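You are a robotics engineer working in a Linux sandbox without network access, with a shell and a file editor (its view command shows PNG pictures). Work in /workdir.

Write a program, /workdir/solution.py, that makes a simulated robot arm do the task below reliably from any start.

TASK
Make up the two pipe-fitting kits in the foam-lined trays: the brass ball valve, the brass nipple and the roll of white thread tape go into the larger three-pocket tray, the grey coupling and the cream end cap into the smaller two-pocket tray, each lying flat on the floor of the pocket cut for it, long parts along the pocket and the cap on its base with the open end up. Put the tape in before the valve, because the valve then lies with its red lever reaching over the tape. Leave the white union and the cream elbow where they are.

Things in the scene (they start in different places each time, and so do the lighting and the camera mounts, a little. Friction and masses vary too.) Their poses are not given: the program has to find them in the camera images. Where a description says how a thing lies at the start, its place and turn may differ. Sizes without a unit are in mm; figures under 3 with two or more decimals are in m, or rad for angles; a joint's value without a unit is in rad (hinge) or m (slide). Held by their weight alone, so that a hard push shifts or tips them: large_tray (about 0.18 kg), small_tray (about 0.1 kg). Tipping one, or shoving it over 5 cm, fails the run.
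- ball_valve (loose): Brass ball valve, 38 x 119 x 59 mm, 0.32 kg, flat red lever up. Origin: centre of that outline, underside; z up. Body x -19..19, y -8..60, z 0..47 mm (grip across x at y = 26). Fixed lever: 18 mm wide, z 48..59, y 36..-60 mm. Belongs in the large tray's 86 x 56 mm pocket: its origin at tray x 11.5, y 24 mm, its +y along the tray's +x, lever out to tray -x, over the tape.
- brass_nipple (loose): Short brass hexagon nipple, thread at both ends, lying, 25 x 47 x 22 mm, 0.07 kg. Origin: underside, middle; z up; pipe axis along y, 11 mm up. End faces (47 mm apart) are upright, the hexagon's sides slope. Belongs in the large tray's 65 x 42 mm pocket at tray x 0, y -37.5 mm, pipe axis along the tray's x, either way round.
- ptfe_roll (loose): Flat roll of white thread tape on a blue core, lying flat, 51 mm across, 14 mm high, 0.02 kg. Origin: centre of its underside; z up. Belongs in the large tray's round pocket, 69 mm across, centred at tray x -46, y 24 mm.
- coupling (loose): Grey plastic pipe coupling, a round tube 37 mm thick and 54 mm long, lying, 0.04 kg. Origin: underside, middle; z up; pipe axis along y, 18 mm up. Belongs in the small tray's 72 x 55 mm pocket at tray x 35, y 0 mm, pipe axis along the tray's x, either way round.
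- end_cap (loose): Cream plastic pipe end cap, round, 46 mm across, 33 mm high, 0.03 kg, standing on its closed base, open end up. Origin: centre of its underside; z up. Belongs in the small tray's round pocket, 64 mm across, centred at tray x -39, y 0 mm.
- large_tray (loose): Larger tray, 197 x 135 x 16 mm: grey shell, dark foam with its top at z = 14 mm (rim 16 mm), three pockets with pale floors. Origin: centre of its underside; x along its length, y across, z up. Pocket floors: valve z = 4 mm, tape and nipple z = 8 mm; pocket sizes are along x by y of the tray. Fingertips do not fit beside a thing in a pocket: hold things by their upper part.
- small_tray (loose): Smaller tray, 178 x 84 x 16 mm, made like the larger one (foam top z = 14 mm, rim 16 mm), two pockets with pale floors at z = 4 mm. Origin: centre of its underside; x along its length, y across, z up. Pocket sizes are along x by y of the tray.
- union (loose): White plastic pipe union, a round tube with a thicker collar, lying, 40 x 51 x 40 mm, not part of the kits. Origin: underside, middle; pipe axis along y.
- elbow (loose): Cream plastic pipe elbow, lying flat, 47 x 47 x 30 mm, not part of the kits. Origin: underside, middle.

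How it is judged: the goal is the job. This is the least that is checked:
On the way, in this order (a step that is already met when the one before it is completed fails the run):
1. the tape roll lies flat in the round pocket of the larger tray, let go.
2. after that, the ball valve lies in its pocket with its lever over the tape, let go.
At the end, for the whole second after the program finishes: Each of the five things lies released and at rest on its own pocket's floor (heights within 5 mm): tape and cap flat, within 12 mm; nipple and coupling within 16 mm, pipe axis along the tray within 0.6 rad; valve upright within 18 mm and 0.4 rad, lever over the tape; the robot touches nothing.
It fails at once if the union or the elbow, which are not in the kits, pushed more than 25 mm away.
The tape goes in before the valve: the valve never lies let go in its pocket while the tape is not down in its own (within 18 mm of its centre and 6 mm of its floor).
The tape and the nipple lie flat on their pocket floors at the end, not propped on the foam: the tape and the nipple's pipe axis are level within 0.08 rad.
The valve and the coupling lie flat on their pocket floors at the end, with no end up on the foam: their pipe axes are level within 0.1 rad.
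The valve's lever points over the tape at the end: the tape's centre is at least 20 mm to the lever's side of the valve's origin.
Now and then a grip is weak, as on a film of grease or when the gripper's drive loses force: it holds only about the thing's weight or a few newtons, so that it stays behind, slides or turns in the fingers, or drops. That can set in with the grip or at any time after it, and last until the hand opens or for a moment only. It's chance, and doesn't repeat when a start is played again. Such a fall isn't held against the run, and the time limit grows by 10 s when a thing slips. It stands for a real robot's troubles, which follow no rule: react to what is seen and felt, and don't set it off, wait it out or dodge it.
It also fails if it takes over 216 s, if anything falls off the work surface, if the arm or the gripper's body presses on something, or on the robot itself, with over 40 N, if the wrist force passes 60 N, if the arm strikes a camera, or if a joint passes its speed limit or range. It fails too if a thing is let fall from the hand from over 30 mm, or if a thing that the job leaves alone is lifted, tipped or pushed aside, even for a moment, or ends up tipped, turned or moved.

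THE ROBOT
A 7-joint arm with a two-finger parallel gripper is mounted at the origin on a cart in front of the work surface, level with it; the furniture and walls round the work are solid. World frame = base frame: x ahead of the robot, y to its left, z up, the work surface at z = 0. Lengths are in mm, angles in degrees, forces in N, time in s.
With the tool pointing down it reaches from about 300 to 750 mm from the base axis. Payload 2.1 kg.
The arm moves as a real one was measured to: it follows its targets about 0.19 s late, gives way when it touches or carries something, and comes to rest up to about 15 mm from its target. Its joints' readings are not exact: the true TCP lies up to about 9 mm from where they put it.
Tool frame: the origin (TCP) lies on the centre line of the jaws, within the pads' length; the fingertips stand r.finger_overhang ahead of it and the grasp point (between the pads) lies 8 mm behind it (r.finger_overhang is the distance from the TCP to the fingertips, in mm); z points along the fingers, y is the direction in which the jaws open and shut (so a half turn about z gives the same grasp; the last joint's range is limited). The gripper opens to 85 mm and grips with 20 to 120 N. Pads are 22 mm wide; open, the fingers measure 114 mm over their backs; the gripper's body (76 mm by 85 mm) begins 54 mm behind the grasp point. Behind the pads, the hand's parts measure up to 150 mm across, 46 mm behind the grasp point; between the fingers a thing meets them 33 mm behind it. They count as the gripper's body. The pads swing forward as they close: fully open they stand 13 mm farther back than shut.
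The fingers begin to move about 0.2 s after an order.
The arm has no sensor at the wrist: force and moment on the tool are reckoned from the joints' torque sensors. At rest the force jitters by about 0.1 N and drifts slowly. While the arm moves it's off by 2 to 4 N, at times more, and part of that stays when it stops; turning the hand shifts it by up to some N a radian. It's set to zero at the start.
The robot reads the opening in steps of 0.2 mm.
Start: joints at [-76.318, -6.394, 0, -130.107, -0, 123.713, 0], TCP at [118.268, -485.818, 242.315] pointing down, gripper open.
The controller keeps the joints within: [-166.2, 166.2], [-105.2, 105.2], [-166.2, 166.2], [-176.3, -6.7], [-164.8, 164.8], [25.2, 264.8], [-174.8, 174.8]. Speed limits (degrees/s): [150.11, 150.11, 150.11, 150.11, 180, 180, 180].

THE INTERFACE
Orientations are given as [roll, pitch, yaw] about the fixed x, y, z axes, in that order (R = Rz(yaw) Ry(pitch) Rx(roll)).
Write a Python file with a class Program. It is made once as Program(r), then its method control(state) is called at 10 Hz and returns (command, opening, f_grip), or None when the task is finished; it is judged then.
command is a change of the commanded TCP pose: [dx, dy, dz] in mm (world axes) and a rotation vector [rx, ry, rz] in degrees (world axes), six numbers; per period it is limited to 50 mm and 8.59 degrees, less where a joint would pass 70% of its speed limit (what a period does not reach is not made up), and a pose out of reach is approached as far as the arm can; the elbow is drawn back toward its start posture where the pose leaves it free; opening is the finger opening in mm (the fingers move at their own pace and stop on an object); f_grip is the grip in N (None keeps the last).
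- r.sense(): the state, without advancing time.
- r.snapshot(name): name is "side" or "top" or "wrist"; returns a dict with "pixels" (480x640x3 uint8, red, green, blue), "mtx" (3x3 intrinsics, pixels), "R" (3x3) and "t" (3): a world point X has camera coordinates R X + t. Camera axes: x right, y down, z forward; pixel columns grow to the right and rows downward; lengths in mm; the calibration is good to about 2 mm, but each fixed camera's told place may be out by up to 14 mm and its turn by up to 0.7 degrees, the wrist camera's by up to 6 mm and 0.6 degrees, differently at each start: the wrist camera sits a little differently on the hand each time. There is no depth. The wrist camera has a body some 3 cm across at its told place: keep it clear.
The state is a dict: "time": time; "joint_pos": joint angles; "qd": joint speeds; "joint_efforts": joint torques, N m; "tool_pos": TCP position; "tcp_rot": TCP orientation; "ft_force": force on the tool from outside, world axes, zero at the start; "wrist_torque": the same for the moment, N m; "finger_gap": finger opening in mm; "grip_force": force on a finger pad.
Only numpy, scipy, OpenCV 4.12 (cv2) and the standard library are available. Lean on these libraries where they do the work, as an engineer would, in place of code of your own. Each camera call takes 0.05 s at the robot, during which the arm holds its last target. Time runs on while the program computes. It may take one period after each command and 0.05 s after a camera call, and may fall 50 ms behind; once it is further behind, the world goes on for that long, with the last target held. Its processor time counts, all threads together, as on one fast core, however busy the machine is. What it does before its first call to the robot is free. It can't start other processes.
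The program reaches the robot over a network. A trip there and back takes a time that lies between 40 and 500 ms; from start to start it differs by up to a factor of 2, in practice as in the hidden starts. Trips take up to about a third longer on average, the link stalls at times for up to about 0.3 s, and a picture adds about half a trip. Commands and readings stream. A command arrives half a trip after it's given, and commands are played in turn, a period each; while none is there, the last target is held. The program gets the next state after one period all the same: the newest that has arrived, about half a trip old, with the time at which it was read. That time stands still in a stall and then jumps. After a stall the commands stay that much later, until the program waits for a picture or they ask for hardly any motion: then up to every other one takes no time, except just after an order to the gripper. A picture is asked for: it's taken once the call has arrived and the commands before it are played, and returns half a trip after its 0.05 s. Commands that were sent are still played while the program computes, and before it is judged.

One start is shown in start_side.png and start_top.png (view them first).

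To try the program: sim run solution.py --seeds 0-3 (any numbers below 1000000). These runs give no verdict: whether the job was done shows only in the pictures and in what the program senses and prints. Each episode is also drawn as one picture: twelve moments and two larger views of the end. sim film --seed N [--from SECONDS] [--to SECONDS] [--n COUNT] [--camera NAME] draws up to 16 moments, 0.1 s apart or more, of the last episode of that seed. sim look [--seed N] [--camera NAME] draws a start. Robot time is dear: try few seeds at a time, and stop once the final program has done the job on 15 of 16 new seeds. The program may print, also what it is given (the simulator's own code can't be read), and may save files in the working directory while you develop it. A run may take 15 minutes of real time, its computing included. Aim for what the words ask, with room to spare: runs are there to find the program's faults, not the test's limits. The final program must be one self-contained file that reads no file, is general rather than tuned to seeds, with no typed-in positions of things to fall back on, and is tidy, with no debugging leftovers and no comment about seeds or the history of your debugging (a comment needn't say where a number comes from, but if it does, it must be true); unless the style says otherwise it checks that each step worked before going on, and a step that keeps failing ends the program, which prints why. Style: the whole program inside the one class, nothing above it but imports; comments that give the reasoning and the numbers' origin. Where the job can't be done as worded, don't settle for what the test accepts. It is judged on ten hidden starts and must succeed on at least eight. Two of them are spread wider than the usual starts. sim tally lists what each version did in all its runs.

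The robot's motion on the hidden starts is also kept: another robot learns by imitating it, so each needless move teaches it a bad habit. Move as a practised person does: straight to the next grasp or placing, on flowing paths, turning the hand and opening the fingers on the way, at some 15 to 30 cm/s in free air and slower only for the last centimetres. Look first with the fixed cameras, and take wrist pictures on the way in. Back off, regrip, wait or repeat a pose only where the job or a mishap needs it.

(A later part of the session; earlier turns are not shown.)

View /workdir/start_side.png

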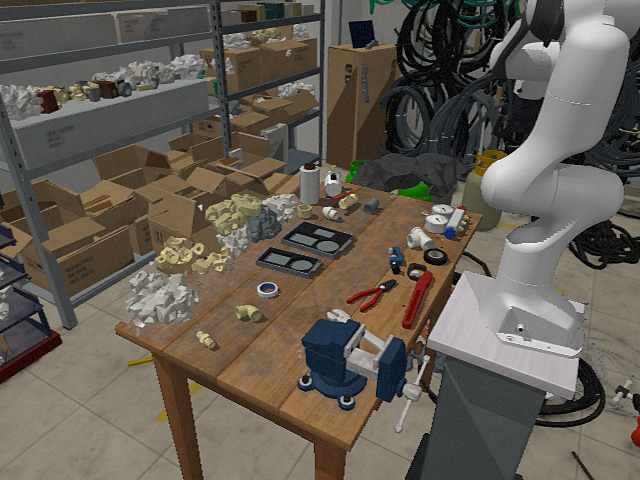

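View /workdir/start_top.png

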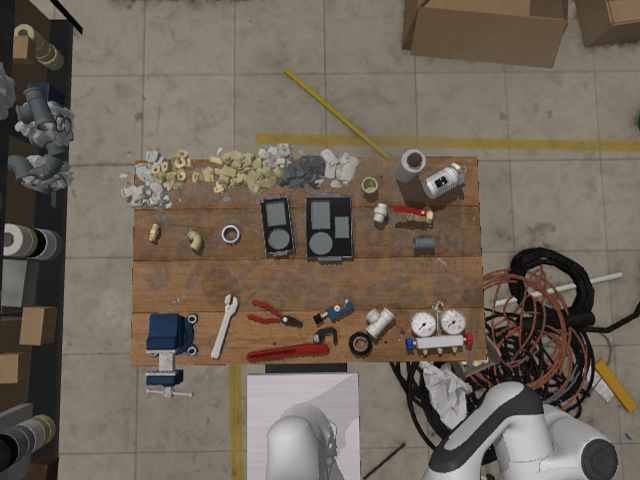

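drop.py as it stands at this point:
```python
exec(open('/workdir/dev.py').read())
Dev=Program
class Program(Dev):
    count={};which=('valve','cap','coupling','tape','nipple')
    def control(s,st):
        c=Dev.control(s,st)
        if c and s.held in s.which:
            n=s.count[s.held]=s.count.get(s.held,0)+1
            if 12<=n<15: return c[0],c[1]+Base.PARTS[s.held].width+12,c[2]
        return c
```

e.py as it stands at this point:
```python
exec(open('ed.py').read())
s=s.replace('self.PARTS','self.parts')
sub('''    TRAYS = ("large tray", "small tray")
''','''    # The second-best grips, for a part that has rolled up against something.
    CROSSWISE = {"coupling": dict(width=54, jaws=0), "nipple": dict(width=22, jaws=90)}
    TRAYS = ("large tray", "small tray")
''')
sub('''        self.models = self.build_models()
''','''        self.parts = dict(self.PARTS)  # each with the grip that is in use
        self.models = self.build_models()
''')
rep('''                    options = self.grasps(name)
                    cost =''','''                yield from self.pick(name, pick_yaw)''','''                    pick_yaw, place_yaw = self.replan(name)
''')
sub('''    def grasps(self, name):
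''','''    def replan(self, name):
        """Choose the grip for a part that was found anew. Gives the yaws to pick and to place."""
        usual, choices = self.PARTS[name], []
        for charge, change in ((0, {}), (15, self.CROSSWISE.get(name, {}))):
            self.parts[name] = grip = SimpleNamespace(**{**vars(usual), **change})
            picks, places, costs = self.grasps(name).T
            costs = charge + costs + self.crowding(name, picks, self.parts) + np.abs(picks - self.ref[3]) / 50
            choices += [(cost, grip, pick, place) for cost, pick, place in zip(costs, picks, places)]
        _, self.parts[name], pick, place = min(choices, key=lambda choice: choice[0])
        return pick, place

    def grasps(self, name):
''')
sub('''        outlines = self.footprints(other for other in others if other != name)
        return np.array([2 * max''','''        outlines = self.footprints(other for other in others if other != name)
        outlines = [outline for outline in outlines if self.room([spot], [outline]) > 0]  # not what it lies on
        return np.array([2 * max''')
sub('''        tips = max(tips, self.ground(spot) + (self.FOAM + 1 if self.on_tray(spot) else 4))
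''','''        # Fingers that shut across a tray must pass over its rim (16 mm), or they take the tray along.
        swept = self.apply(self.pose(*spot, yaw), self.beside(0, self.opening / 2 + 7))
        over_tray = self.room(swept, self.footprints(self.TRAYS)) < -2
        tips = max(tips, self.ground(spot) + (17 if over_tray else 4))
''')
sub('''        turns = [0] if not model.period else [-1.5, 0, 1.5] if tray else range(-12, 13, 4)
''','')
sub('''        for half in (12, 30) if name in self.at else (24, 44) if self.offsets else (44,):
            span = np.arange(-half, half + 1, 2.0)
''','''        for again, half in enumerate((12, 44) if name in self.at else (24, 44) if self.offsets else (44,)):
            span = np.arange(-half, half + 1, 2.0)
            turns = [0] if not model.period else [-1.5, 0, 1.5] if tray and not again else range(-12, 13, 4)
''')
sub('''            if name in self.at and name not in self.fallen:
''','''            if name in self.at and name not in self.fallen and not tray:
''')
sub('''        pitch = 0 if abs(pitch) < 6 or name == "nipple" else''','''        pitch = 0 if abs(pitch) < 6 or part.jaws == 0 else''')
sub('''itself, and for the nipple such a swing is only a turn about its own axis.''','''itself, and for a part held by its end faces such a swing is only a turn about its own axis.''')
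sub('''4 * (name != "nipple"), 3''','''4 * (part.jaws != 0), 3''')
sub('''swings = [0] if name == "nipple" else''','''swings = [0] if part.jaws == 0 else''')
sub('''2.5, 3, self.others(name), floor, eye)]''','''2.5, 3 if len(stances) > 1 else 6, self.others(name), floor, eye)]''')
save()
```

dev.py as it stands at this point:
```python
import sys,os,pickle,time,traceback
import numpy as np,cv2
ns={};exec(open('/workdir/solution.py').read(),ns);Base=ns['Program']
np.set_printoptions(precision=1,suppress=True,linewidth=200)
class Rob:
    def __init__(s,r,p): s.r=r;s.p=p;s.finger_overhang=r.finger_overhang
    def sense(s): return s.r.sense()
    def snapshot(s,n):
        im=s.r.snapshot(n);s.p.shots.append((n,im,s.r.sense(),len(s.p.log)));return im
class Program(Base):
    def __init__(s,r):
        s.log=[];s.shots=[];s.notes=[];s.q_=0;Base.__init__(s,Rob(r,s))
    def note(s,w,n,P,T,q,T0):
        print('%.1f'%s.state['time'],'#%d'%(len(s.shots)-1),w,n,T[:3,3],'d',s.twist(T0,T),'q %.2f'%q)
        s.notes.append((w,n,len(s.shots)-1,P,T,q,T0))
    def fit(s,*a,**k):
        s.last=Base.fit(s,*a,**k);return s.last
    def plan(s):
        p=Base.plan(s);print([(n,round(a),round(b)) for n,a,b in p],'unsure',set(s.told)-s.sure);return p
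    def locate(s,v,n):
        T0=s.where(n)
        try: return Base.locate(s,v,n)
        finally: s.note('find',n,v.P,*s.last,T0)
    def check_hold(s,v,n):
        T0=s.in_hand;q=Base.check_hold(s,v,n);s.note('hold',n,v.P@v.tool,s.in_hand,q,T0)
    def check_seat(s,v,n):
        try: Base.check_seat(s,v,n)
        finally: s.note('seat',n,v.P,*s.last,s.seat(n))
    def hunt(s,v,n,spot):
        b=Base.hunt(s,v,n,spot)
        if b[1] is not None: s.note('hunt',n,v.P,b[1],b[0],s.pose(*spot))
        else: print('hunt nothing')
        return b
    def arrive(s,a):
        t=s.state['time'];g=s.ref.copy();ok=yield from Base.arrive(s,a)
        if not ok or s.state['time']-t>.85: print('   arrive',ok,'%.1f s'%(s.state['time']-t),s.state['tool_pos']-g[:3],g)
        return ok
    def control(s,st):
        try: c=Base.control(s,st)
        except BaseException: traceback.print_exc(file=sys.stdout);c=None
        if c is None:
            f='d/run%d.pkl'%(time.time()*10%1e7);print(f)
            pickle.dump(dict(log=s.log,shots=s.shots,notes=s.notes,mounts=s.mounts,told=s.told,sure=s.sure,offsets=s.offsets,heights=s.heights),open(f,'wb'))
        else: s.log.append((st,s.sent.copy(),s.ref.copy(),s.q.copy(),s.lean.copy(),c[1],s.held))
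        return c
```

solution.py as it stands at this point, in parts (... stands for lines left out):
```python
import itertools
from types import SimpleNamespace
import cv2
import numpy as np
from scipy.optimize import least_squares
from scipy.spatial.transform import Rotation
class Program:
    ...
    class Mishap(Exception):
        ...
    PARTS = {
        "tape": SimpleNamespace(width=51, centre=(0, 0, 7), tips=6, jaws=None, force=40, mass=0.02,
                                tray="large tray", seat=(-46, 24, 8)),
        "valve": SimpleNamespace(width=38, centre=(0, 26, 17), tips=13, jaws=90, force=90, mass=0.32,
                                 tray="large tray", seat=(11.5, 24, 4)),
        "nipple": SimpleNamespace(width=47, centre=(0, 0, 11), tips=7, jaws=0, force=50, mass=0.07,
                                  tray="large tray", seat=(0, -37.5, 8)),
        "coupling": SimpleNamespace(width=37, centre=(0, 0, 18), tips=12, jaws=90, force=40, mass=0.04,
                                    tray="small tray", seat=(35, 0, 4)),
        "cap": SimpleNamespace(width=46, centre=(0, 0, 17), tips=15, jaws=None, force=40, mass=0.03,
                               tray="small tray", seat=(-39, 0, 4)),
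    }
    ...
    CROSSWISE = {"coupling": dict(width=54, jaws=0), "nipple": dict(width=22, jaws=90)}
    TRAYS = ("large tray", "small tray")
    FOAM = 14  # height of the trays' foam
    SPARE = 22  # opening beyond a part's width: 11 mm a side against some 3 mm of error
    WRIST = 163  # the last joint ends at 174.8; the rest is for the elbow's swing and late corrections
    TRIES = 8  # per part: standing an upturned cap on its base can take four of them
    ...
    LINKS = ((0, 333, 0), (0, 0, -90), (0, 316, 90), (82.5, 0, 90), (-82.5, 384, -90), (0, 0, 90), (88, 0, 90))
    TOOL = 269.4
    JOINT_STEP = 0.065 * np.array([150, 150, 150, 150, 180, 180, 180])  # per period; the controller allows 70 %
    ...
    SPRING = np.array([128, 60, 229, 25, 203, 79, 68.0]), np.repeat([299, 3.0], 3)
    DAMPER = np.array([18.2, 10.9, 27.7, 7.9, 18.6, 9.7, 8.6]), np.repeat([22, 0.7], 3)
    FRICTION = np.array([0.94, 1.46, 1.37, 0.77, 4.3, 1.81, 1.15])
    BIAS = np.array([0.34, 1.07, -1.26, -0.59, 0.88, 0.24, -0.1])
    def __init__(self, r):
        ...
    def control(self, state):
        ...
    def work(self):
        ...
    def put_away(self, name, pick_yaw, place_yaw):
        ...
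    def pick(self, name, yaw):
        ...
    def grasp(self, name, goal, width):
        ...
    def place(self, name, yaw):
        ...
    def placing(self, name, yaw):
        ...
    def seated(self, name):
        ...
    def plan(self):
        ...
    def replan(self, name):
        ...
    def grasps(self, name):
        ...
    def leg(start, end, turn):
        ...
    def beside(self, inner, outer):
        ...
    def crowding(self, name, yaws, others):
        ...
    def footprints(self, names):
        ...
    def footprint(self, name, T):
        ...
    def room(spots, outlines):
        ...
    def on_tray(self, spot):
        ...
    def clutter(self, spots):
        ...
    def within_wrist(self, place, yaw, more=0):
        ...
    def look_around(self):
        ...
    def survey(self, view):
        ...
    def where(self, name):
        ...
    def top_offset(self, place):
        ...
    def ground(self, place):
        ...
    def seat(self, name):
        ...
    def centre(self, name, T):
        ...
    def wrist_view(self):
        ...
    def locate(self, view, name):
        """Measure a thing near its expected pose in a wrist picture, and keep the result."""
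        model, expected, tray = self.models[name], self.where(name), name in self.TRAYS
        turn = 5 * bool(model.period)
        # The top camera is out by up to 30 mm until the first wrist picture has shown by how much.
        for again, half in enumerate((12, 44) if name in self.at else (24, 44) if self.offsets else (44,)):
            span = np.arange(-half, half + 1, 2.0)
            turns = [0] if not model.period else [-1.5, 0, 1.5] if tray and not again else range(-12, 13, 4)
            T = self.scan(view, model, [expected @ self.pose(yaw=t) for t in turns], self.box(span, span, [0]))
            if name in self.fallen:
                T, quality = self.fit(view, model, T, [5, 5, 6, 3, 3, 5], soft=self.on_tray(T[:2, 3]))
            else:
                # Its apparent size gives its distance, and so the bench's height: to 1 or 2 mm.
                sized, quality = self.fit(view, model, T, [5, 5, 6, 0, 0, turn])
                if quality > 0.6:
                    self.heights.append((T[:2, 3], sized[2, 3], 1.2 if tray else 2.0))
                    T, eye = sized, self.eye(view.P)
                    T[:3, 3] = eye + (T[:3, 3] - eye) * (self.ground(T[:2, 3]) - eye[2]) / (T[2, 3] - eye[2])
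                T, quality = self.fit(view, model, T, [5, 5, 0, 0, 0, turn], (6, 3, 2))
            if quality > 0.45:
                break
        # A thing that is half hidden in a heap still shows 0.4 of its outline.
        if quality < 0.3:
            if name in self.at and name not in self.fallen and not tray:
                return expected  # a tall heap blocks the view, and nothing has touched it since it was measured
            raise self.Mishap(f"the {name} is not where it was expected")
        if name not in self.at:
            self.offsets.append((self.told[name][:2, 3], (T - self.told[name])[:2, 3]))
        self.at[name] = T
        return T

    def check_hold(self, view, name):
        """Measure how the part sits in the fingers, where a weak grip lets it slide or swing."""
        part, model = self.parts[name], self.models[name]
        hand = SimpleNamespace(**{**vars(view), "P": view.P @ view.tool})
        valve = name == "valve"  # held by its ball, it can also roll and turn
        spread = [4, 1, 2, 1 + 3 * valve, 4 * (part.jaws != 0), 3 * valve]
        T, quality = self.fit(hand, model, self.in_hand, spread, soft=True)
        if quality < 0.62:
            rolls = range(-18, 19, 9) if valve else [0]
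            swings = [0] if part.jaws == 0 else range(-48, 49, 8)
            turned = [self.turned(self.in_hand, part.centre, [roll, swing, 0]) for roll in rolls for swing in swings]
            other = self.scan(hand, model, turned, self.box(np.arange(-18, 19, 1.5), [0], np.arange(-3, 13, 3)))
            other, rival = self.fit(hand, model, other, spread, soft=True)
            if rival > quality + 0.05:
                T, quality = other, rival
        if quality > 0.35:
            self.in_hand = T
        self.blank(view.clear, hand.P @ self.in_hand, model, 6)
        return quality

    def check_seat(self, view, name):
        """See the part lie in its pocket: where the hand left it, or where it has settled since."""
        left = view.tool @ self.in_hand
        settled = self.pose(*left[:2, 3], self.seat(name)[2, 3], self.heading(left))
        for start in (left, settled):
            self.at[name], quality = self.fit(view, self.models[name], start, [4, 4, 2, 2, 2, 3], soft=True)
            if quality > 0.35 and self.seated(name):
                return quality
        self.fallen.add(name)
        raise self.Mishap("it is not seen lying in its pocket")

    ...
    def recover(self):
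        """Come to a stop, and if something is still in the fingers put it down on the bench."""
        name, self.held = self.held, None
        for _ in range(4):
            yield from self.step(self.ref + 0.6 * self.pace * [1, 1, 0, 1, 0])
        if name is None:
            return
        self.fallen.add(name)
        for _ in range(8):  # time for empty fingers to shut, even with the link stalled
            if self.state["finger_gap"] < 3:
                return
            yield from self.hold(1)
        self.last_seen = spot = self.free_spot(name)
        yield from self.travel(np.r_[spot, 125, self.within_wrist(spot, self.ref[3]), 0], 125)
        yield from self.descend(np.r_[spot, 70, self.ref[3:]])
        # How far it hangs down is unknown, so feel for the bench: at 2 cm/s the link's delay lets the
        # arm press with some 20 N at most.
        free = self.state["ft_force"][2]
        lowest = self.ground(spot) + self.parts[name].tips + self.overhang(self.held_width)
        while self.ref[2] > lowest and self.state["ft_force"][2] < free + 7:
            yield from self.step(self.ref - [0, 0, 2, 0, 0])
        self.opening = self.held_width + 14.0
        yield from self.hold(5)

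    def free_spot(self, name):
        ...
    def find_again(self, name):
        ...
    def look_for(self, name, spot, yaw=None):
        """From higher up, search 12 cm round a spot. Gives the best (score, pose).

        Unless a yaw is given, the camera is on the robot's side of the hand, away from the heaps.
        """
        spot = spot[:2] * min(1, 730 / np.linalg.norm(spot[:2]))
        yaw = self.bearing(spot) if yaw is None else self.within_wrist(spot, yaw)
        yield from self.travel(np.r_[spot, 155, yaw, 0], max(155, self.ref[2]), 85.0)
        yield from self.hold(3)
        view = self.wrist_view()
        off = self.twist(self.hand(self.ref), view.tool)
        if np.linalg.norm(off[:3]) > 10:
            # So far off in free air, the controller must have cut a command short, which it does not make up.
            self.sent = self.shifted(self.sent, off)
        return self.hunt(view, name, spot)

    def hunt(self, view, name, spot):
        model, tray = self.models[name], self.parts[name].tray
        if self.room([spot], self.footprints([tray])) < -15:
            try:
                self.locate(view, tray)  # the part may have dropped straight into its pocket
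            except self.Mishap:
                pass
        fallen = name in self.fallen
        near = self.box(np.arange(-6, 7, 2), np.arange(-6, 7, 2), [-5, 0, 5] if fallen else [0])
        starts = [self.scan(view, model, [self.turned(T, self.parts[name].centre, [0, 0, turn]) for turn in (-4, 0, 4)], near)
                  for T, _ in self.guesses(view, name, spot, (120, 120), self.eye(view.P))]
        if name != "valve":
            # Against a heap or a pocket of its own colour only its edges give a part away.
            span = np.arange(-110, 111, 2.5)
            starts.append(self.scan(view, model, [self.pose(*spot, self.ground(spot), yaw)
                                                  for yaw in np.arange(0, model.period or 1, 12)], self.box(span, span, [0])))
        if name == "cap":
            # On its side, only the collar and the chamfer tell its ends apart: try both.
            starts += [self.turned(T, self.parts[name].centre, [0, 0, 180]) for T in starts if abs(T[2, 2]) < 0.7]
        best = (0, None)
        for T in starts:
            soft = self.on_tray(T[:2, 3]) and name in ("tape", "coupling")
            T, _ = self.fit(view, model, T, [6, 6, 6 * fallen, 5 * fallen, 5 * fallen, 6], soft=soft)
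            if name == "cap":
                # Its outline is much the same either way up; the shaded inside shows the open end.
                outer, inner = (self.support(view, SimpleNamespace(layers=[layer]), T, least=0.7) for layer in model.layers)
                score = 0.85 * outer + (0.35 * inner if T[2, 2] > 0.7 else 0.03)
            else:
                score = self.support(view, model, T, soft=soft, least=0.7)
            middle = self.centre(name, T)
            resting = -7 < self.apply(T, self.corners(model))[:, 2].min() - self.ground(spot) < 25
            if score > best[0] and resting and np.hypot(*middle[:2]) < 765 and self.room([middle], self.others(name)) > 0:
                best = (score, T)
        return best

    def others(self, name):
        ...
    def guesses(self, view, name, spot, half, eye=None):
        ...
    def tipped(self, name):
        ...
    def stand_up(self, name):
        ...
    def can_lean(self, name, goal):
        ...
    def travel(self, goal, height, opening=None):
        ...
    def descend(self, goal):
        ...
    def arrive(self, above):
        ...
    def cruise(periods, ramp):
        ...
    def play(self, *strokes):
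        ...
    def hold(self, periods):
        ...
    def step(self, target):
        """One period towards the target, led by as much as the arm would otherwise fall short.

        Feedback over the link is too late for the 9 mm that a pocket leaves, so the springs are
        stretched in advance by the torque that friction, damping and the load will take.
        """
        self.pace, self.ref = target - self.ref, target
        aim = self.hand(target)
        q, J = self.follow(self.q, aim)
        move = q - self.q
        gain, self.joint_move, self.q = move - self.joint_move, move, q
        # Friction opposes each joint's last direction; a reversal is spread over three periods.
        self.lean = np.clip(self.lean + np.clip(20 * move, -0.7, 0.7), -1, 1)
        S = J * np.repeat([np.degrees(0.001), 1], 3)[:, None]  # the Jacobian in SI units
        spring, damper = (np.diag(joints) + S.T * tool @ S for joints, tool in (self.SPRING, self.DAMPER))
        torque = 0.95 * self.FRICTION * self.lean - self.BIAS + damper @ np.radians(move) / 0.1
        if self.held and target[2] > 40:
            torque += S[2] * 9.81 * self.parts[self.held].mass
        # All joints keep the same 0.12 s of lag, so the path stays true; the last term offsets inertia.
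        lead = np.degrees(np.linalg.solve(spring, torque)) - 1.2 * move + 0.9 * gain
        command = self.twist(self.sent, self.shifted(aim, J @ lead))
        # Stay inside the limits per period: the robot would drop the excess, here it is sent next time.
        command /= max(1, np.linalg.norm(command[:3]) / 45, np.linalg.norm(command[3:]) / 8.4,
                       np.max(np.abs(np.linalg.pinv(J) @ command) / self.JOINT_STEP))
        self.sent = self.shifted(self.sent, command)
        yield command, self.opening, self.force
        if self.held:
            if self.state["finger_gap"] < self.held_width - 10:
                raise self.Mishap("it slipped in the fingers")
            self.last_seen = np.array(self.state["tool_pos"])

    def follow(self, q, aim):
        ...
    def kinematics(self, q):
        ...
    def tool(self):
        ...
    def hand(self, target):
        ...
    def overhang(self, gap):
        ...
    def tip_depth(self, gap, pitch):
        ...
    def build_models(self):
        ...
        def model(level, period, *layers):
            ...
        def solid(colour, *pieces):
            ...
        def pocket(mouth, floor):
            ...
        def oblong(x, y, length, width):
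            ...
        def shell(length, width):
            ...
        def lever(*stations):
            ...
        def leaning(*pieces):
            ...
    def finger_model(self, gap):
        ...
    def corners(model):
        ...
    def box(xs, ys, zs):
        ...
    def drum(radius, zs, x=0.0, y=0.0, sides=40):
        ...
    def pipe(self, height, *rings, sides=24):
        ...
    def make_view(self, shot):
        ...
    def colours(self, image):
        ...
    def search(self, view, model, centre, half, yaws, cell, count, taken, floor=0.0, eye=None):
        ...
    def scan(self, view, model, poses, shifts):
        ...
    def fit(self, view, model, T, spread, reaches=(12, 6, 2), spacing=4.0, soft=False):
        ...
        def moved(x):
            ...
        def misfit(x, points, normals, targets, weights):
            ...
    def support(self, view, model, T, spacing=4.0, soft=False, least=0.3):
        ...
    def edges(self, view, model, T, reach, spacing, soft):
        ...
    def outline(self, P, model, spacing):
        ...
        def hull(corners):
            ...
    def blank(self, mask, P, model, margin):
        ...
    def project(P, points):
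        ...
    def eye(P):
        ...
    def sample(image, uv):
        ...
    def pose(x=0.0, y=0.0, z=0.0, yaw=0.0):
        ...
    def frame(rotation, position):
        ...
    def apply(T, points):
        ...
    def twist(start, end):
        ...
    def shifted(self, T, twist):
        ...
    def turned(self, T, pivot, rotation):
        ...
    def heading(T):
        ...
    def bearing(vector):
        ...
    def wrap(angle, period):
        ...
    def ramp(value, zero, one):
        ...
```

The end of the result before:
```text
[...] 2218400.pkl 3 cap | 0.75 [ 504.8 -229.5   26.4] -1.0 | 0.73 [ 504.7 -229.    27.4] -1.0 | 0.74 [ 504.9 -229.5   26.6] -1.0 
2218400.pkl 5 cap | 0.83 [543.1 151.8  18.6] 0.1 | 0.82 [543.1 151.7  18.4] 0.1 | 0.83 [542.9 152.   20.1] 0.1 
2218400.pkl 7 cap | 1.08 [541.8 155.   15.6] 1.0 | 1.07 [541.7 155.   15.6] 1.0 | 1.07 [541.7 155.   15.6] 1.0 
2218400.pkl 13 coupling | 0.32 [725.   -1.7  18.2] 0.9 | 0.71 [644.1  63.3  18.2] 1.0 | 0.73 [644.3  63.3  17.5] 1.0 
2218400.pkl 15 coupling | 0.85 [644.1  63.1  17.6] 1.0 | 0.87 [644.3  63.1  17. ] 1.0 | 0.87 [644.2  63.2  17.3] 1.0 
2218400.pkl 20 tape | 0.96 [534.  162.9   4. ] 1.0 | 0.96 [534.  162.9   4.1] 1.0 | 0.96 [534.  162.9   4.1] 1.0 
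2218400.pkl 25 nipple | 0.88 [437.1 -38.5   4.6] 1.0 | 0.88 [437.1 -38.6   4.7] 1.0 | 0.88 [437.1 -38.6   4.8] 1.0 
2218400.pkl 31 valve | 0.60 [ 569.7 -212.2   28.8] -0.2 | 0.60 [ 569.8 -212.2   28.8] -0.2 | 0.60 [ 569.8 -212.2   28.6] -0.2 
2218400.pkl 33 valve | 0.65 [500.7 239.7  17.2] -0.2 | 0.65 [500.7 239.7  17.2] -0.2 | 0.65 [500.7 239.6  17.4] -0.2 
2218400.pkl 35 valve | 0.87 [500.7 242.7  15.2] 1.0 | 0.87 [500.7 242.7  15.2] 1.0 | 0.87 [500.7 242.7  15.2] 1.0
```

```bash
cd /workdir && cat > e.py <<'E'
exec(open('ed.py').read())
sub('2.5, 3 if len(stances) > 1 else 6, self','2.5, 3, self')
sub('5 * fallen, 5 * fallen, 6], soft=soft)','5 * fallen, 5 * fallen, 6], (6, 4, 2), soft=soft)')
sub('[5, 5, 6, 3, 3, 5], soft=','[5, 5, 6, 3, 3, 5], (6, 4, 2), soft=')
save()
E
python3 e.py; sed -i "s/which=.*/which=('coupling',)/" drop.py; sim run drop.py --seeds 5 2>&1 | tail -40;  sim run dev.py --seeds 50 2>&1 | tail -50
```

```text
seed 5: ran (63.62 s, 1.71 s of it while the program computed)
  peaks (forces smoothed over 0.04 s; joint_speed as a share of its limit): {'wrist_N': 9.87, 'joint_speed': 0.58}
  printed:
    [('cap', -90, -49), ('coupling', -47, -14), ('tape', 15, 15), ('nipple', 32, 83), ('valve', 71, -7)] unsure set()
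    3.8 #2 find cap [ 539.2 -385.3   -1.7] d [  2.3 -11.   -1.7   0.    0.    0. ] q 0.75
    8.7 #3 hold cap [-0.3  0.1 23. ] d [-1.6  0.1 -0.3 -0.1  0.7  0. ] q 0.81
    8.7 #3 find small tray [586.3  17.8  -2.4] d [ 2.3  5.2 -1.   0.   0.   0.9] q 0.87
    10.9 #4 seat cap [548.5  25.6   2.8] d [  0.3  -0.8   1.3  -0.4   0.4 144.8] q 0.83
    13.3 #5 find coupling [627.6 286.   -2.1] d [0.9 3.8 0.1 0.  0.  1.2] q 0.96
    17.6 #6 hold coupling [-15.    1.7  27.4] d [-15.    1.8   6.  -16.    6.5  -1.1] q 0.37
    17.6 #6 find small tray [585.8  16.1  -2.6] d [-0.4 -1.7 -0.2  0.   0.  -0.4] q 0.94
    17.8 s, coupling: it slipped in the fingers.
    19.8 #7 hunt coupling [645.5  61.8  13.4] d [ 20.5 -27.7  13.4 -10.   -3.9  76.7] q 0.57
    22.3 #8 find coupling [649.5  52.6  22.6] d [ 4.  -9.1  9.2 -1.3  5.1 -1.1] q 0.48
    24.3 s, coupling: it slipped in the fingers.
    26.3 #9 hunt coupling [633.7  70.1  -1.7] d [-14.3  14.7  -1.7  -1.6  -2.4  67. ] q 0.92
    27.7 #10 find coupling [633.3  71.3   1.3] d [-0.4  1.2  2.9  1.1  1.   0.4] q 0.85
    31.1 #11 hold coupling [ 1.9  0.6 21.9] d [ 2.2  0.1  3.1 -0.1  0.   0. ] q 0.75
    31.1 #11 find small tray [586.   16.6  -2.1] d [0.1 0.5 0.5 0.  0.  0.1] q 0.71
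    33.1 #12 seat coupling [619.1   6.1   3.6] d [  -1.    -2.6    1.7   -2.9  -14.8 -178.9] q 0.70
    35.8 #13 find tape [567.9 380.   -2. ] d [1.  0.7 0.  0.  0.  0. ] q 0.98
    41.0 #14 hold tape [-0.7  0.1 13.3] d [-1.4  0.1 -0.1 -0.8 -0.1 -0. ] q 0.81
    41.0 #14 find large tray [ 516.6 -188.9   -1.7] d [ 0.  -0.7  0.3  0.   0.   1. ] q 0.73
    43.1 #15 seat tape [ 474.1 -159.7    6.8] d [ 0.9  0.8  0.5 -0.7  0.7 96.8] q 0.80
    45.8 #16 find nipple [425.5 191.5  -1.9] d [-1.1  0.7  0.   0.   0.  -5. ] q 0.89
    50.6 #17 hold nipple [-1.2 -0.7 15.8] d [-0.9 -0.7 -0.2 -0.2 -0.  -0. ] q 0.52
    50.6 #17 find large tray [ 515.  -189.6   -1.6] d [-1.6 -0.7  0.1  0.   0.   0. ] q 0.68
    52.7 #18 seat nipple [ 510.5 -226.5    6.9] d [  -0.8    0.4    0.5   -3.5   -2.6 -178.9] q 0.63
    54.8 #19 find valve [ 452.6 -458.3   -1.7] d [-1.6 -2.8 -0.1  0.   0.   0.2] q 0.80
    59.3 #20 hold valve [-25.7   0.5  24.3] d [ 2.2  0.5  1.9 -0.5 -2.   0.2] q 0.73
    59.3 #20 find large tray [ 516.  -191.3   -1.6] d [ 0.9 -1.7 -0.   0.   0.   0. ] q 0.77
    61.3 #21 seat valve [ 528.5 -168.     2.4] d [-1.3  0.5 -0.   1.4 -1.9  0.6] q 0.74
    Both kits are made up.
    d/run2222309.pkl
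seed 5 drawn, picture: /workdir/pics/film_19_5.png
1 run
seed 50: ran (68.78 s, 2.37 s of it while the program computed)
  peaks (forces smoothed over 0.04 s; joint_speed as a share of its limit): {'wrist_N': 10.77, 'joint_speed': 0.46}
  printed:
    [('cap', 30, 30), ('tape', 30, 30), ('coupling', 91, 2), ('nipple', 27, 104), ('valve', 106, 14)] unsure {'cap'}
    5.9 #2 hunt cap [742.2  41.    0. ] d [ 30.7 -18.9   0.    0.    0.   14.4] q 0.16
    8.1 #3 hunt cap [687.8 163.1   0. ] d [ 21.3 -15.5   0.    0.    0.   -9.3] q 0.14
    11.0 #4 hunt cap [ 678.6 -127.3    0. ] d [ 12.1  51.3   0.    0.    0.  -10.7] q 0.66
    12.7 #5 find cap [ 679.7 -125.1    0. ] d [1.1 2.2 0.  0.  0.  0. ] q 0.42
    17.1 #6 hold cap [ 0.5  0.6 24.9] d [ 0.2  0.5  1.5 -1.4  0.3  0. ] q 0.62
    17.1 #6 find small tray [ 471.9 -173.4   -2.3] d [14.5  4.2 -2.3  0.   0.  -0. ] q 0.76
    19.6 #7 seat cap [ 433.6 -176.3    3. ] d [ 0.8 -1.8  1.4 -0.9  0.7 79.1] q 0.63
    21.8 #8 find tape [ 529.8 -322.6   -1.9] d [-0.6 -3.8  0.3  0.   0.   0. ] q 0.90
    26.6 #9 hold tape [ 1.9 -0.1 13.9] d [ 1.  -0.1  0.4 -1.1  0.2  0. ] q 0.76
    26.6 #9 find large tray [594.3  37.9  -1.9] d [ 3.6  2.   0.1  0.   0.  -0.2] q 0.76
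    28.9 #10 seat tape [544.2  47.9   6.1] d [ 0.2 -2.4  0.  -1.1 -0.3 77.5] q 0.76
    31.8 #11 find coupling [ 605.2 -318.8   -1.7] d [ 0.4 -2.3  0.2  0.   0.  -0.3] q 0.93
    36.4 #12 hold coupling [-1.4  1.7 21.4] d [ 1.8  1.6  0.2 -5.3 -1.5  0. ] q 0.71
    36.4 #12 find small tray [ 471.7 -174.6   -1.9] d [-0.2 -1.2  0.4  0.   0.  -0.2] q 0.76
    38.7 #13 seat coupling [ 507.3 -177.4    3.3] d [  0.7  -3.6   1.2 -13.7  -0.2   0.4] q 0.54
    40.8 #14 find nipple [ 642.8 -166.5   -1.8] d [-31.  -36.    0.    0.    0.   -2.1] q 0.03
    40.8 s, nipple: the nipple is not where it was expected.
    hunt nothing
    45.4 #16 hunt nipple [755.   93.7  -2. ] d [65.  93.7 -2.   0.   0.  30.2] q 0.28
    47.7 #17 hunt nipple [693.5 163.2  -1.8] d [ 27.  -15.4  -1.8   0.    0.   72.3] q 0.82
    49.9 #18 find nipple [663.1 206.5  -1.8] d [-30.4  43.3   0.    0.    0.   27. ] q 0.08
    54.1 #19 hold nipple [ 0.6 -1.1 13.1] d [ 0.7 -1.1 -2.   1.7  0.  -0. ] q 0.63
    54.1 #19 find large tray [594.1  33.8  -1.8] d [-0.2 -4.1  0.1  0.   0.   1.2] q 0.64
    56.4 #20 seat nipple [603.5  -1.5   9. ] d [ -0.2   0.9   2.8  -1.1   1.6 179.1] q 0.53
    59.4 #21 find valve [552.9 369.2  -2.1] d [ 5.9  2.5 -0.4  0.   0.  -0.7] q 0.85
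    64.2 #22 hold valve [-25.3   1.2  24.5] d [ 0.5  1.   2.4 -2.8 -1.8  0.3] q 0.79
    64.2 #22 find large tray [595.9  31.5  -1.8] d [ 1.8 -2.4  0.   0.   0.  -0.3] q 0.50
    66.4 #23 seat valve [600.2  57.    1.6] d [-0.8 -0.6 -0.6  1.9 -0.9  0.1] q 0.69
    Both kits are made up.
    d/run2224082.pkl
seed 50 drawn, picture: /workdir/pics/film_20_50.png
1 run
```

View /workdir/pics/film_19_5.png

View /workdir/pics/film_20_50.png

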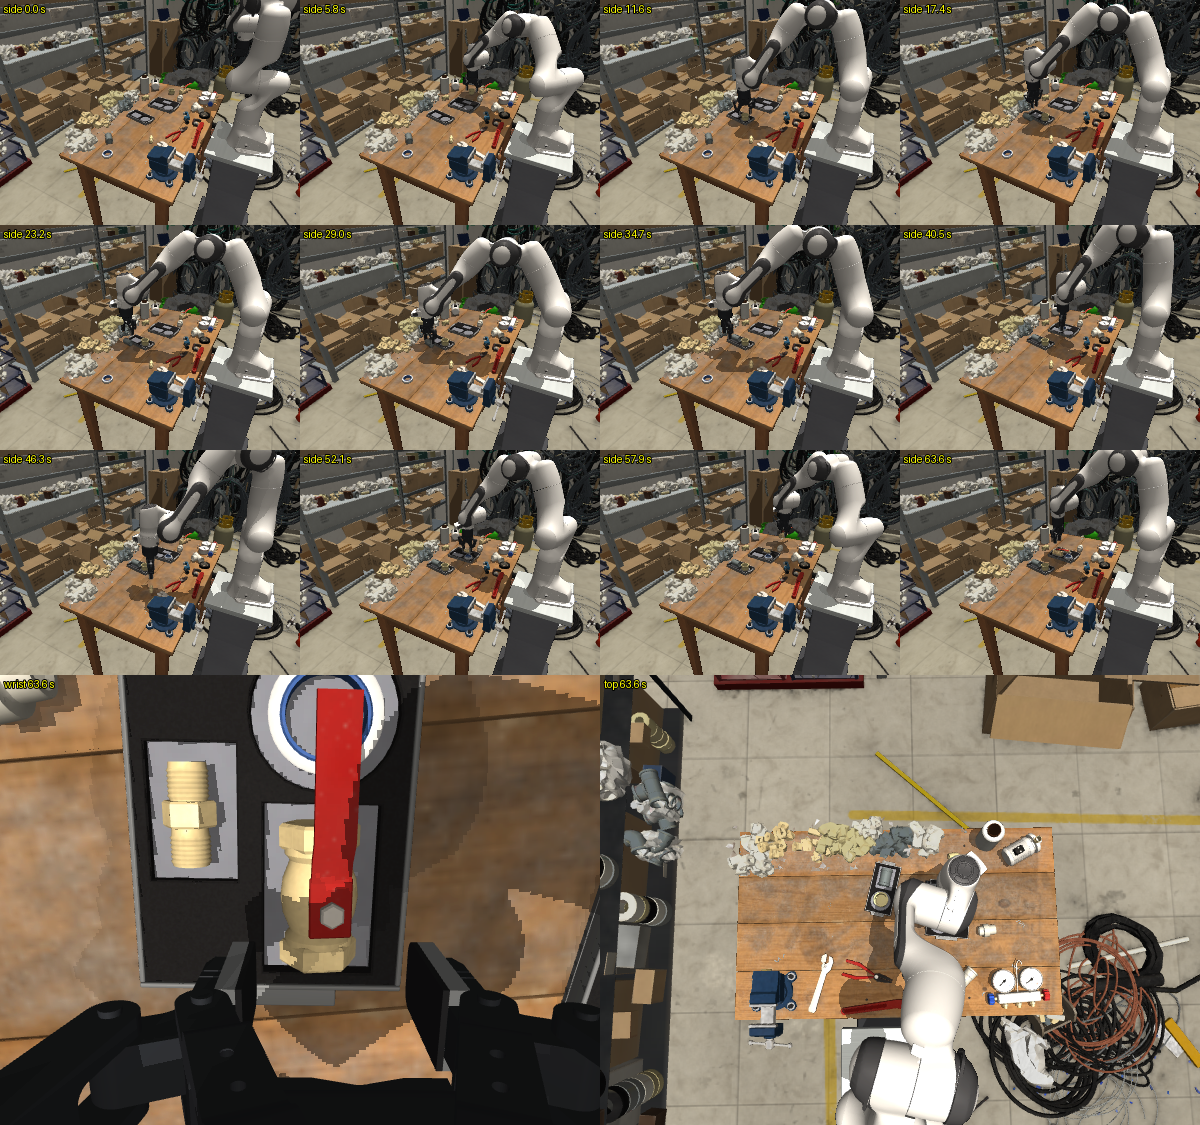

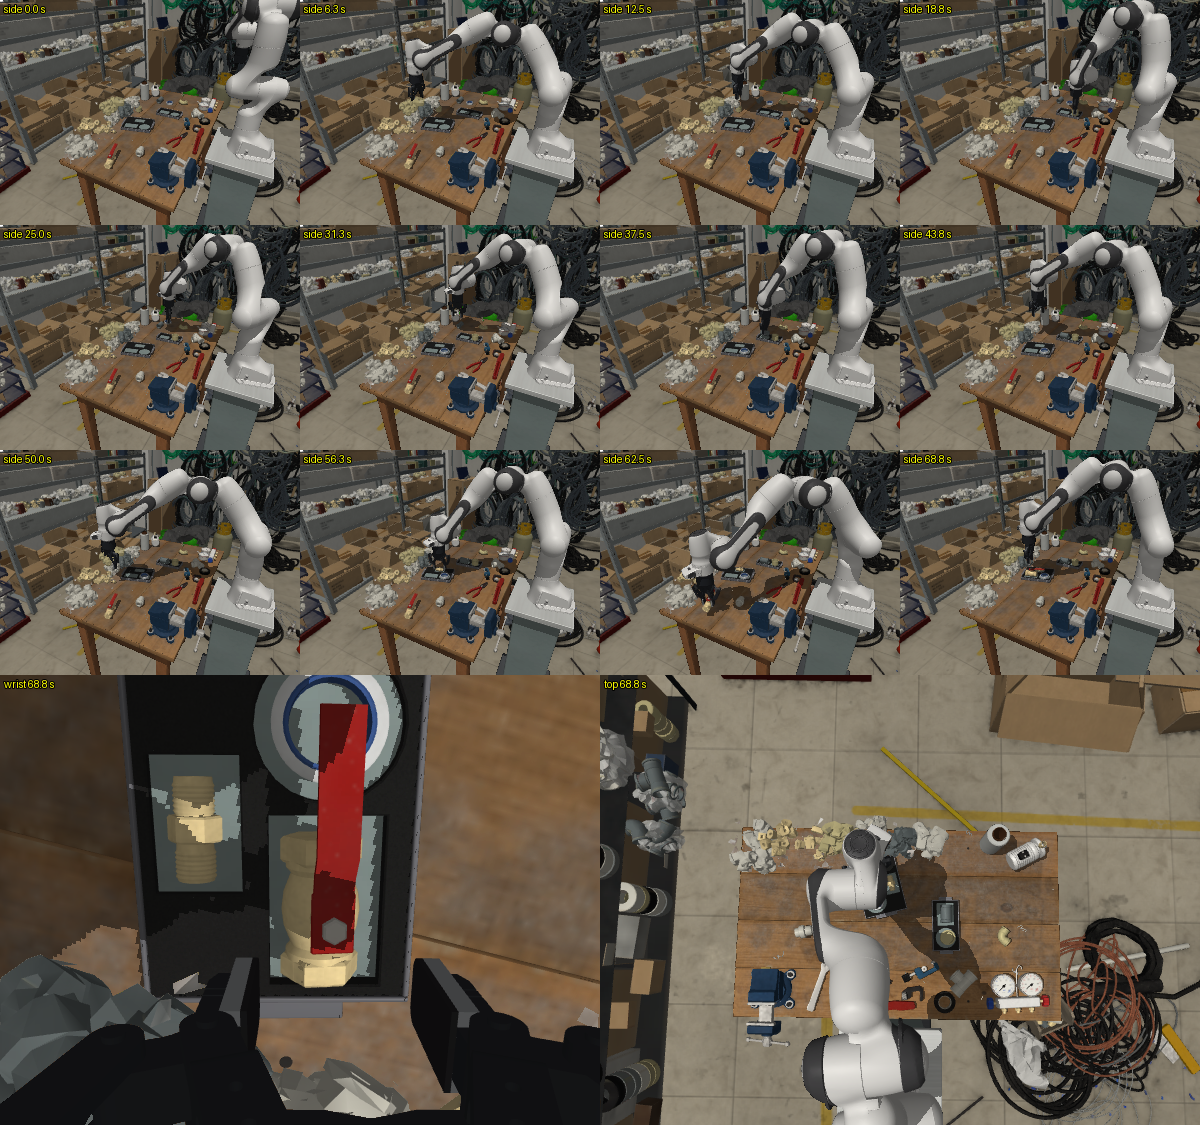

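```bash
cd /workdir && cat > e.py <<'E'
exec(open('ed.py').read())
sub('''        self.blank(view.clear, hand.P @ self.in_hand, model, 6)
        return quality
''','''        self.blank(view.clear, hand.P @ self.in_hand, model, 6)
''')
sub('''            if quality > 0.35 and self.seated(name):
                return quality
''','''            if quality > 0.35 and self.seated(name):
                return
''')
sub('''        # How far it hangs down is unknown, so feel for the bench: at 2 cm/s the link's delay lets the
        # arm press with some 20 N at most.
''','''        # How far it hangs down is unknown, so feel for the bench: at only 2 cm/s, because the force is
        # read a trip late, and for 7 N, because the reading is off by up to 4 N in motion.
''')
sub('''                raise self.Mishap("it slipped in the fingers")''','''                raise self.Mishap("the fingers have lost their hold on it")''')
save()
E
python3 e.py; sed -i "s/q=Base.check_hold(s,v,n);s.note('hold',n,v.P@v.tool,s.in_hand,q,T0)/Base.check_hold(s,v,n);s.note('hold',n,v.P@v.tool,s.in_hand,s.last[1],T0)/" dev.py
python3 -m pyflakes solution.py 2>&1 | head; awk 'length>125' solution.py; wc -l solution.py
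python3 - <<'E'
import re
s=open('/workdir/solution.py').read()
for n in re.findall(r'def (\w+)',s):
    if len(re.findall(r'\b'+n+r'\b',s))<2: print('unused',n)
E
sed -n 1,250p solution.py
```

```text
        starts = [self.scan(view, model, [self.turned(T, self.parts[name].centre, [0, 0, turn]) for turn in (-4, 0, 4)], near)
                                                  for yaw in np.arange(0, model.period or 1, 12)], self.box(span, span, [0])))
            stances += {"valve": [[0, roll, 0] for roll in (-100, -55, 65, 110)], "cap": [[90, 0, 0], [180, 0, 0]]}.get(name, [])
            matches.append((self.pose(*(corner + (np.array([i, j]) + pad) * cell), floor, yaws[scores[:, j, i].argmax()]), peak))
1159 solution.py
unused __init__
unused control
import itertools
from types import SimpleNamespace

import cv2
import numpy as np
from scipy.optimize import least_squares
from scipy.spatial.transform import Rotation


class Program:
    """Makes up the two pipe-fitting kits.

    One top picture finds everything to within 3 cm and settles the order of the parts and the turn
    of the hand. Each part then takes three wrist pictures: on the way in to it, on the way in to its
    pocket (which also shows how it sits in the fingers) and as it is let go. Things are measured by
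    fitting the outline of their known shape to the picture, and the wrist camera is calibrated on
    the fingertips, so the errors of the cameras' mounts and of the joint readings drop out.

    The job is a generator that yields one command per period. Poses are 4 x 4 matrices, a target for
    the hand is [x, y, z, yaw, pitch], lengths are in mm and angles in degrees.
    """

    class Mishap(Exception):
        """A step did not work: the part is looked for again and taken anew."""

    # From the task's description, in each part's own frame:
    #   width   across the jaws
    #   centre  the point that is brought between the pads
    #   tips    height of the fingertips over the underside: no less than the pocket's depth, since
    #           they do not fit in beside the part
    #   jaws    hand's yaw less the part's, None for round parts. The nipple is held by its upright
    #           end faces, because its sloping hexagon would roll.
    #   seat    the part's origin in its tray's frame
    PARTS = {
        "tape": SimpleNamespace(width=51, centre=(0, 0, 7), tips=6, jaws=None, force=40, mass=0.02,
                                tray="large tray", seat=(-46, 24, 8)),
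        "valve": SimpleNamespace(width=38, centre=(0, 26, 17), tips=13, jaws=90, force=90, mass=0.32,
                                 tray="large tray", seat=(11.5, 24, 4)),
        "nipple": SimpleNamespace(width=47, centre=(0, 0, 11), tips=7, jaws=0, force=50, mass=0.07,
                                  tray="large tray", seat=(0, -37.5, 8)),
        "coupling": SimpleNamespace(width=37, centre=(0, 0, 18), tips=12, jaws=90, force=40, mass=0.04,
                                    tray="small tray", seat=(35, 0, 4)),
        "cap": SimpleNamespace(width=46, centre=(0, 0, 17), tips=15, jaws=None, force=40, mass=0.03,
                               tray="small tray", seat=(-39, 0, 4)),
    }
    # The second-best grips, for a part that has rolled up against something.
    CROSSWISE = {"coupling": dict(width=54, jaws=0), "nipple": dict(width=22, jaws=90)}
    TRAYS = ("large tray", "small tray")
    FOAM = 14  # height of the trays' foam
    SPARE = 22  # opening beyond a part's width: 11 mm a side against some 3 mm of error
    WRIST = 163  # the last joint ends at 174.8; the rest is for the elbow's swing and late corrections
    TRIES = 8  # per part: standing an upturned cap on its base can take four of them

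    # The arm's links (modified Denavit-Hartenberg a, d, alpha) and last joint to TCP. They reproduce
    # the robot's own TCP readings.
    LINKS = ((0, 333, 0), (0, 0, -90), (0, 316, 90), (82.5, 0, 90), (-82.5, 384, -90), (0, 0, 90), (88, 0, 90))
    TOOL = 269.4
    JOINT_STEP = 0.065 * np.array([150, 150, 150, 150, 180, 180, 180])  # per period; the controller allows 70 %
    # The arm hangs on its target by springs and dampers (per joint, and at the tool) and is held back
    # by dry friction and a steady torque. SI units, fitted to recorded motion of this arm.
    SPRING = np.array([128, 60, 229, 25, 203, 79, 68.0]), np.repeat([299, 3.0], 3)
    DAMPER = np.array([18.2, 10.9, 27.7, 7.9, 18.6, 9.7, 8.6]), np.repeat([22, 0.7], 3)
    FRICTION = np.array([0.94, 1.46, 1.37, 0.77, 4.3, 1.81, 1.15])
    BIAS = np.array([0.34, 1.07, -1.26, -0.59, 0.88, 0.24, -0.1])

    def __init__(self, r):
        self.r = r
        self.parts = dict(self.PARTS)  # each with the grip that is in use
        self.models = self.build_models()
        self.job = self.work()
        self.opening, self.force = 85.0, 40.0
        self.held, self.held_width, self.in_hand = None, 0, None
        self.last_seen = None  # where the part in work was last known to be
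        self.told, self.sure = {}, set()  # poses by the top camera; the things it saw clearly
        self.at = {}  # poses by the wrist camera
        self.fallen = set()  # parts that have been disturbed and may no longer lie flat on the bench
        self.heights, self.offsets, self.mounts = [], [], []  # what the wrist pictures say about calibration
        self.lean, self.joint_move, self.pace = np.zeros(7), np.zeros(7), np.zeros(5)

    def control(self, state):
        self.state = state
        return next(self.job, None)

    # ---------------------------------------------------------------- the job

    def work(self):
        self.look_around()
        missing = [name for name in self.TRAYS if name not in self.sure]
        missing += [name for name in self.parts if name not in self.told]
        if missing:
            print(f"Stopping: the top camera does not find the {missing[0]}.")
            return
        for name, *yaws in self.plan():
            if not (yield from self.put_away(name, *yaws)):
                print(f"Stopping: the {name} could not be put in its pocket.")
                return
        yield from self.travel(np.r_[self.ref[:2], 110, self.ref[3], 0], 110)
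        print("Both kits are made up.")

    def put_away(self, name, pick_yaw, place_yaw):
        """Bring one part into its pocket, starting afresh after each mishap. True once it is seen there."""
        self.last_seen = self.centre(name, self.where(name))
        for attempt in range(self.TRIES):
            try:
                if attempt or name not in self.sure:
                    if not (yield from self.find_again(name)):
                        print(f"The {name} is nowhere to be seen.")
                        return False
                    if self.seated(name):
                        return True
                    if self.tipped(name):
                        yield from self.stand_up(name)
                        continue
                    pick_yaw, place_yaw = self.replan(name)
                yield from self.pick(name, pick_yaw)
                yield from self.place(name, place_yaw)
                return True
            except self.Mishap as mishap:
                print(f"{self.state['time']:.1f} s, {name}: {mishap}.")
                yield from self.recover()
        return False

    def pick(self, name, yaw):
        part = self.parts[name]
        spot = self.centre(name, self.where(name))
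        crowded = self.crowding(name, [yaw], self.told)[0] > 0
        # From here the whole part is in the picture and the open fingers clear everything.
        height = self.ground(spot) + (125 if name == "valve" else 105)
        yield from self.travel(np.r_[spot[:2], height, yaw, 0], height, part.width + self.SPARE - 8 * crowded)
        T = self.locate(self.wrist_view(), name)
        spot = self.centre(name, T)
        if part.jaws is not None:
            yaw += self.wrap(self.heading(T) + part.jaws - yaw, 180)
        tips = spot[2] - part.centre[2] + part.tips
        # Fingers that shut across a tray must pass over its rim (16 mm), or they take the tray along.
        swept = self.apply(self.pose(*spot, yaw), self.beside(0, self.opening / 2 + 7))
        over_tray = self.room(swept, self.footprints(self.TRAYS)) < -2
        tips = max(tips, self.ground(spot) + (17 if over_tray else 4))
        goal = np.r_[spot[:2], tips + self.overhang(part.width), self.within_wrist(spot, yaw, 2), 0]
        yield from self.grasp(name, goal, part.width)

    def grasp(self, name, goal, width):
        yield from self.descend(goal)
        if not (yield from self.arrive(7)):
            self.fallen.add(name)
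            raise self.Mishap("the fingers did not get down beside it")
        # The fingers start after 0.2 s and need as long again. Orders and moves are played in turn, so
        # the lift can follow at once; step() checks the opening from then on.
        self.opening, self.force = 0.0, self.parts[name].force
        yield from self.hold(5)
        self.in_hand = np.linalg.inv(self.tool()) @ self.at[name]
        self.in_hand[1, 3] -= self.centre(name, self.in_hand)[1]  # the jaws centre it
        self.held, self.held_width = name, width

    def place(self, name, yaw):
        part = self.parts[name]
        goal = self.placing(name, yaw)
        # Carry low, so that a slip is a short fall: 17 mm over the other things, which stand up to
        # 41 mm high, or over the valve (up to 63 mm) if that is near the way.
        way = np.linspace(self.ref[:2], goal[:2], 20)
        near_valve = name != "valve" and np.linalg.norm(way - self.where("valve")[:2, 3], axis=1).min() < 120
        height = goal[2] - part.seat[2] + (80 if near_valve else 58)
        for _ in range(3):
            yield from self.travel(np.r_[goal[:2], height, goal[3], 0], height)
            view = self.wrist_view()
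            self.check_hold(view, name)
            self.locate(view, part.tray)
            yield from self.descend(self.placing(name, yaw))
            if (yield from self.arrive(4)):
                break
        else:
            raise self.Mishap("it does not go down into its pocket")
        # Open only a little, to keep clear of the neighbours; the picture fills the wait for the fingers.
        self.held, self.opening = None, part.width + 10.0
        yield from self.hold(3)
        self.check_seat(self.wrist_view(), name)

    def placing(self, name, yaw):
        """The hand's target that lays the held part level on the middle of its pocket's floor."""
        part, seat = self.parts[name], self.seat(name)
        # Undo a swing about the jaws' axis by tilting the hand. Under 6 degrees the part settles by
        # itself, and for a part held by its end faces such a swing is only a turn about its own axis.
        pitch = np.degrees(np.arctan2(-self.in_hand[0, 2], -self.in_hand[2, 2]))
        pitch = 0 if abs(pitch) < 6 or part.jaws == 0 else np.clip(pitch, -35, 35)
        if part.jaws is not None:
            yaw += self.wrap(self.heading(seat) - self.heading(self.hand([0, 0, 0, yaw, pitch]) @ self.in_hand), 180)
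        yaw = self.within_wrist(seat[:2, 3], yaw, 5)
        position = self.centre(name, seat) - self.centre(name, self.hand([0, 0, 0, yaw, pitch]) @ self.in_hand)
        foam = seat[2, 3] - part.seat[2] + self.FOAM
        position[2] = max(position[2], foam + 0.5 + self.tip_depth(part.width, pitch))
        return np.r_[position, yaw, pitch]

    def seated(self, name):
        """Whether the part lies in its pocket: 9 mm of room each way, and on the foam it is 6 mm higher."""
        off = np.linalg.inv(self.seat(name)) @ self.at[name]
        shift = self.centre(name, off) - self.parts[name].centre
        period = self.models[name].period
        slope = np.degrees(np.arcsin(min(1, abs(off[2, 1]) if period else np.hypot(*off[:2, 2]))))
        return (np.hypot(*shift[:2]) < (12 if period else 10) and abs(shift[2]) < 4 and slope < 6
                and not self.tipped(name) and (not period or abs(self.wrap(self.heading(off), period)) < 18))

    # ---------------------------------------------------------------- planning

    def plan(self):
        """The quickest order and turns of the hand, as (part, yaw to pick, yaw to place)."""
        grasps = {name: self.grasps(name) for name in self.parts}
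        in_way = {(name, other): self.crowding(name, grasps[name][:, 0], [other])
                  for name, other in itertools.permutations(self.parts, 2)}
        best_cost, best = np.inf, None
        for order in itertools.permutations(self.parts):
            # The thin tape waits until the bench's height has been measured, and the coupling is not
            # last because it may roll for a moment.
            if order.index("tape") > order.index("valve") or order[0] == "tape" or order[-1] == "coupling":
                continue
            place, yaws, costs, paths = self.ref[:3], self.ref[3:4], np.zeros(1), [[]]
            for i, name in enumerate(order):
                options = grasps[name]
                total = (costs[:, None] + options[:, 2] + sum(in_way[name, other] for other in order[i + 1:])
                         + self.leg(place, self.where(name)[:3, 3], options[:, 0] - yaws[:, None]))
                paths = [paths[k] + [(name, *option[:2])] for k, option in zip(total.argmin(axis=0), options)]
                place, yaws, costs = self.seat(name)[:3, 3], options[:, 1], total.min(axis=0)
            if costs.min() < best_cost:
                best_cost, best = costs.min(), paths[costs.argmin()]
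        return best

    def replan(self, name):
        """Choose the grip for a part that was found anew. Gives the yaws to pick and to place."""
        usual, choices = self.PARTS[name], []
        for charge, change in ((0, {}), (15, self.CROSSWISE.get(name, {}))):
            self.parts[name] = grip = SimpleNamespace(**{**vars(usual), **change})
            picks, places, costs = self.grasps(name).T
            costs = charge + costs + self.crowding(name, picks, self.parts) + np.abs(picks - self.ref[3]) / 50
            choices += [(cost, grip, pick, place) for cost, pick, place in zip(costs, picks, places)]
        _, self.parts[name], pick, place = min(choices, key=lambda choice: choice[0])
        return pick, place

    def grasps(self, name):
        """Rows of (yaw to pick, yaw to place, cost in seconds) that the last joint can reach."""
        part, T = self.parts[name], self.where(name)
        start, end = self.centre(name, T), self.centre(name, self.seat(name))
        along = self.heading(self.where(part.tray))
        options = []
        if part.jaws is None:
            for yaw in np.arange(-180, 181, 15.0):
                # The cap is set down with the jaws across its tray, away from the coupling.
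                askew = self.wrap(yaw - along, 180)
                options.append((yaw, yaw - askew + np.clip(askew, -35, 35) if name == "cap" else yaw, 0))
        else:
            period = self.models[name].period
            for half, turns in itertools.product(range(-2, 3), repeat=2):
```

```bash
cd /workdir && cat > e.py <<'E'
exec(open('ed.py').read())
rep('''        # Fingers that shut across a tray''','''        goal = np.r_[spot[:2], tips +''','''        # Fingers that shut across a tray's edge must pass over its rim (16 mm), or they take the tray along.
        over_tray = [self.on_tray(p) for p in self.apply(self.pose(*spot, yaw), self.beside(0, self.opening / 2 + 5))]
        tips = max(tips, self.ground(spot) + (self.FOAM + 1 if all(over_tray) else 17 if any(over_tray) else 4))
''')
sub('''    # From the task's description, in each part's own frame:
''','''    # How each part is handled, in its own frame. Sizes, seats and masses (kg) are the task's.
''')
sub('''    #   seat    the part's origin in its tray's frame
''','''    #   force   grip in N, highest for the heavy valve, whose ball turns easily between the pads
    #   seat    the part's origin in its tray's frame
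''')
sub('''        starts = [self.scan(view, model, [self.turned(T, self.parts[name].centre, [0, 0, turn]) for turn in (-4, 0, 4)], near)
''','''        starts = [self.scan(view, model, [self.turned(T, part.centre, [0, 0, turn]) for turn in (-4, 0, 4)], near)
''')
sub('''        model, tray = self.models[name], self.parts[name].tray
        if self.room([spot], self.footprints([tray])) < -15:
            try:
                self.locate(view, tray)''','''        """The best (score, pose) of a part within 12 cm of a spot, however it lies."""
        part, model = self.parts[name], self.models[name]
        if self.room([spot], self.footprints([part.tray])) < -15:
            try:
                self.locate(view, part.tray)''')
sub('''self.turned(T, self.parts[name].centre, [0, 0, 180])''','''self.turned(T, part.centre, [0, 0, 180])''')
sub('''            starts.append(self.scan(view, model, [self.pose(*spot, self.ground(spot), yaw)
                                                  for yaw in np.arange(0, model.period or 1, 12)], self.box(span, span, [0])))
''','''            flat = [self.pose(*spot, self.ground(spot), yaw) for yaw in np.arange(0, model.period or 1, 12)]
            starts.append(self.scan(view, model, flat, self.box(span, span, [0])))
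''')
sub('''            stances += {"valve": [[0, roll, 0] for roll in (-100, -55, 65, 110)], "cap": [[90, 0, 0], [180, 0, 0]]}.get(name, [])
''','''            stances += {"valve": [[0, roll, 0] for roll in (-100, -55, 65, 110)],
                        "cap": [[90, 0, 0], [180, 0, 0]]}.get(name, [])
''')
sub('''            matches.append((self.pose(*(corner + (np.array([i, j]) + pad) * cell), floor, yaws[scores[:, j, i].argmax()]), peak))
''','''            spot = corner + (np.array([i, j]) + pad) * cell
            matches.append((self.pose(*spot, floor, yaws[scores[:, j, i].argmax()]), peak))
''')
sub('''        """From higher up, search 12 cm round a spot. Gives the best (score, pose).
''','''        """Search round a spot from higher up. Gives the best (score, pose).
''')
save()
E
python3 e.py; cat t_top.py
```

```text
import pickle,cv2,numpy as np,time,sys
from types import SimpleNamespace as NS
cv2.setNumThreads(1)
from solution import Program
T=pickle.load(open('tops.pkl','rb'));st=pickle.load(open('d/probe1.pkl','rb'))[1][2]
for s in range(60):
    p=Program(NS(finger_overhang=11,snapshot=lambda n:T[s] if n=='top' else st[1],sense=lambda:st[3]))
    t=time.process_time();p.look_around();t1=time.process_time();pl=p.plan();t2=time.process_time()
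    cr=[(n,round(p.crowding(n,[a],[o for o in p.told if o not in [x[0] for x in pl[:i]]])[0])) for i,(n,a,b) in enumerate(pl)]
    print(s,'%.2f %.2f'%(t1-t,t2-t1),' '.join('%s %d>%d'%(n[:3],a,b) for n,a,b in pl),set(p.models)-p.sure or '',[c for c in cr if c[1]] or '')
```

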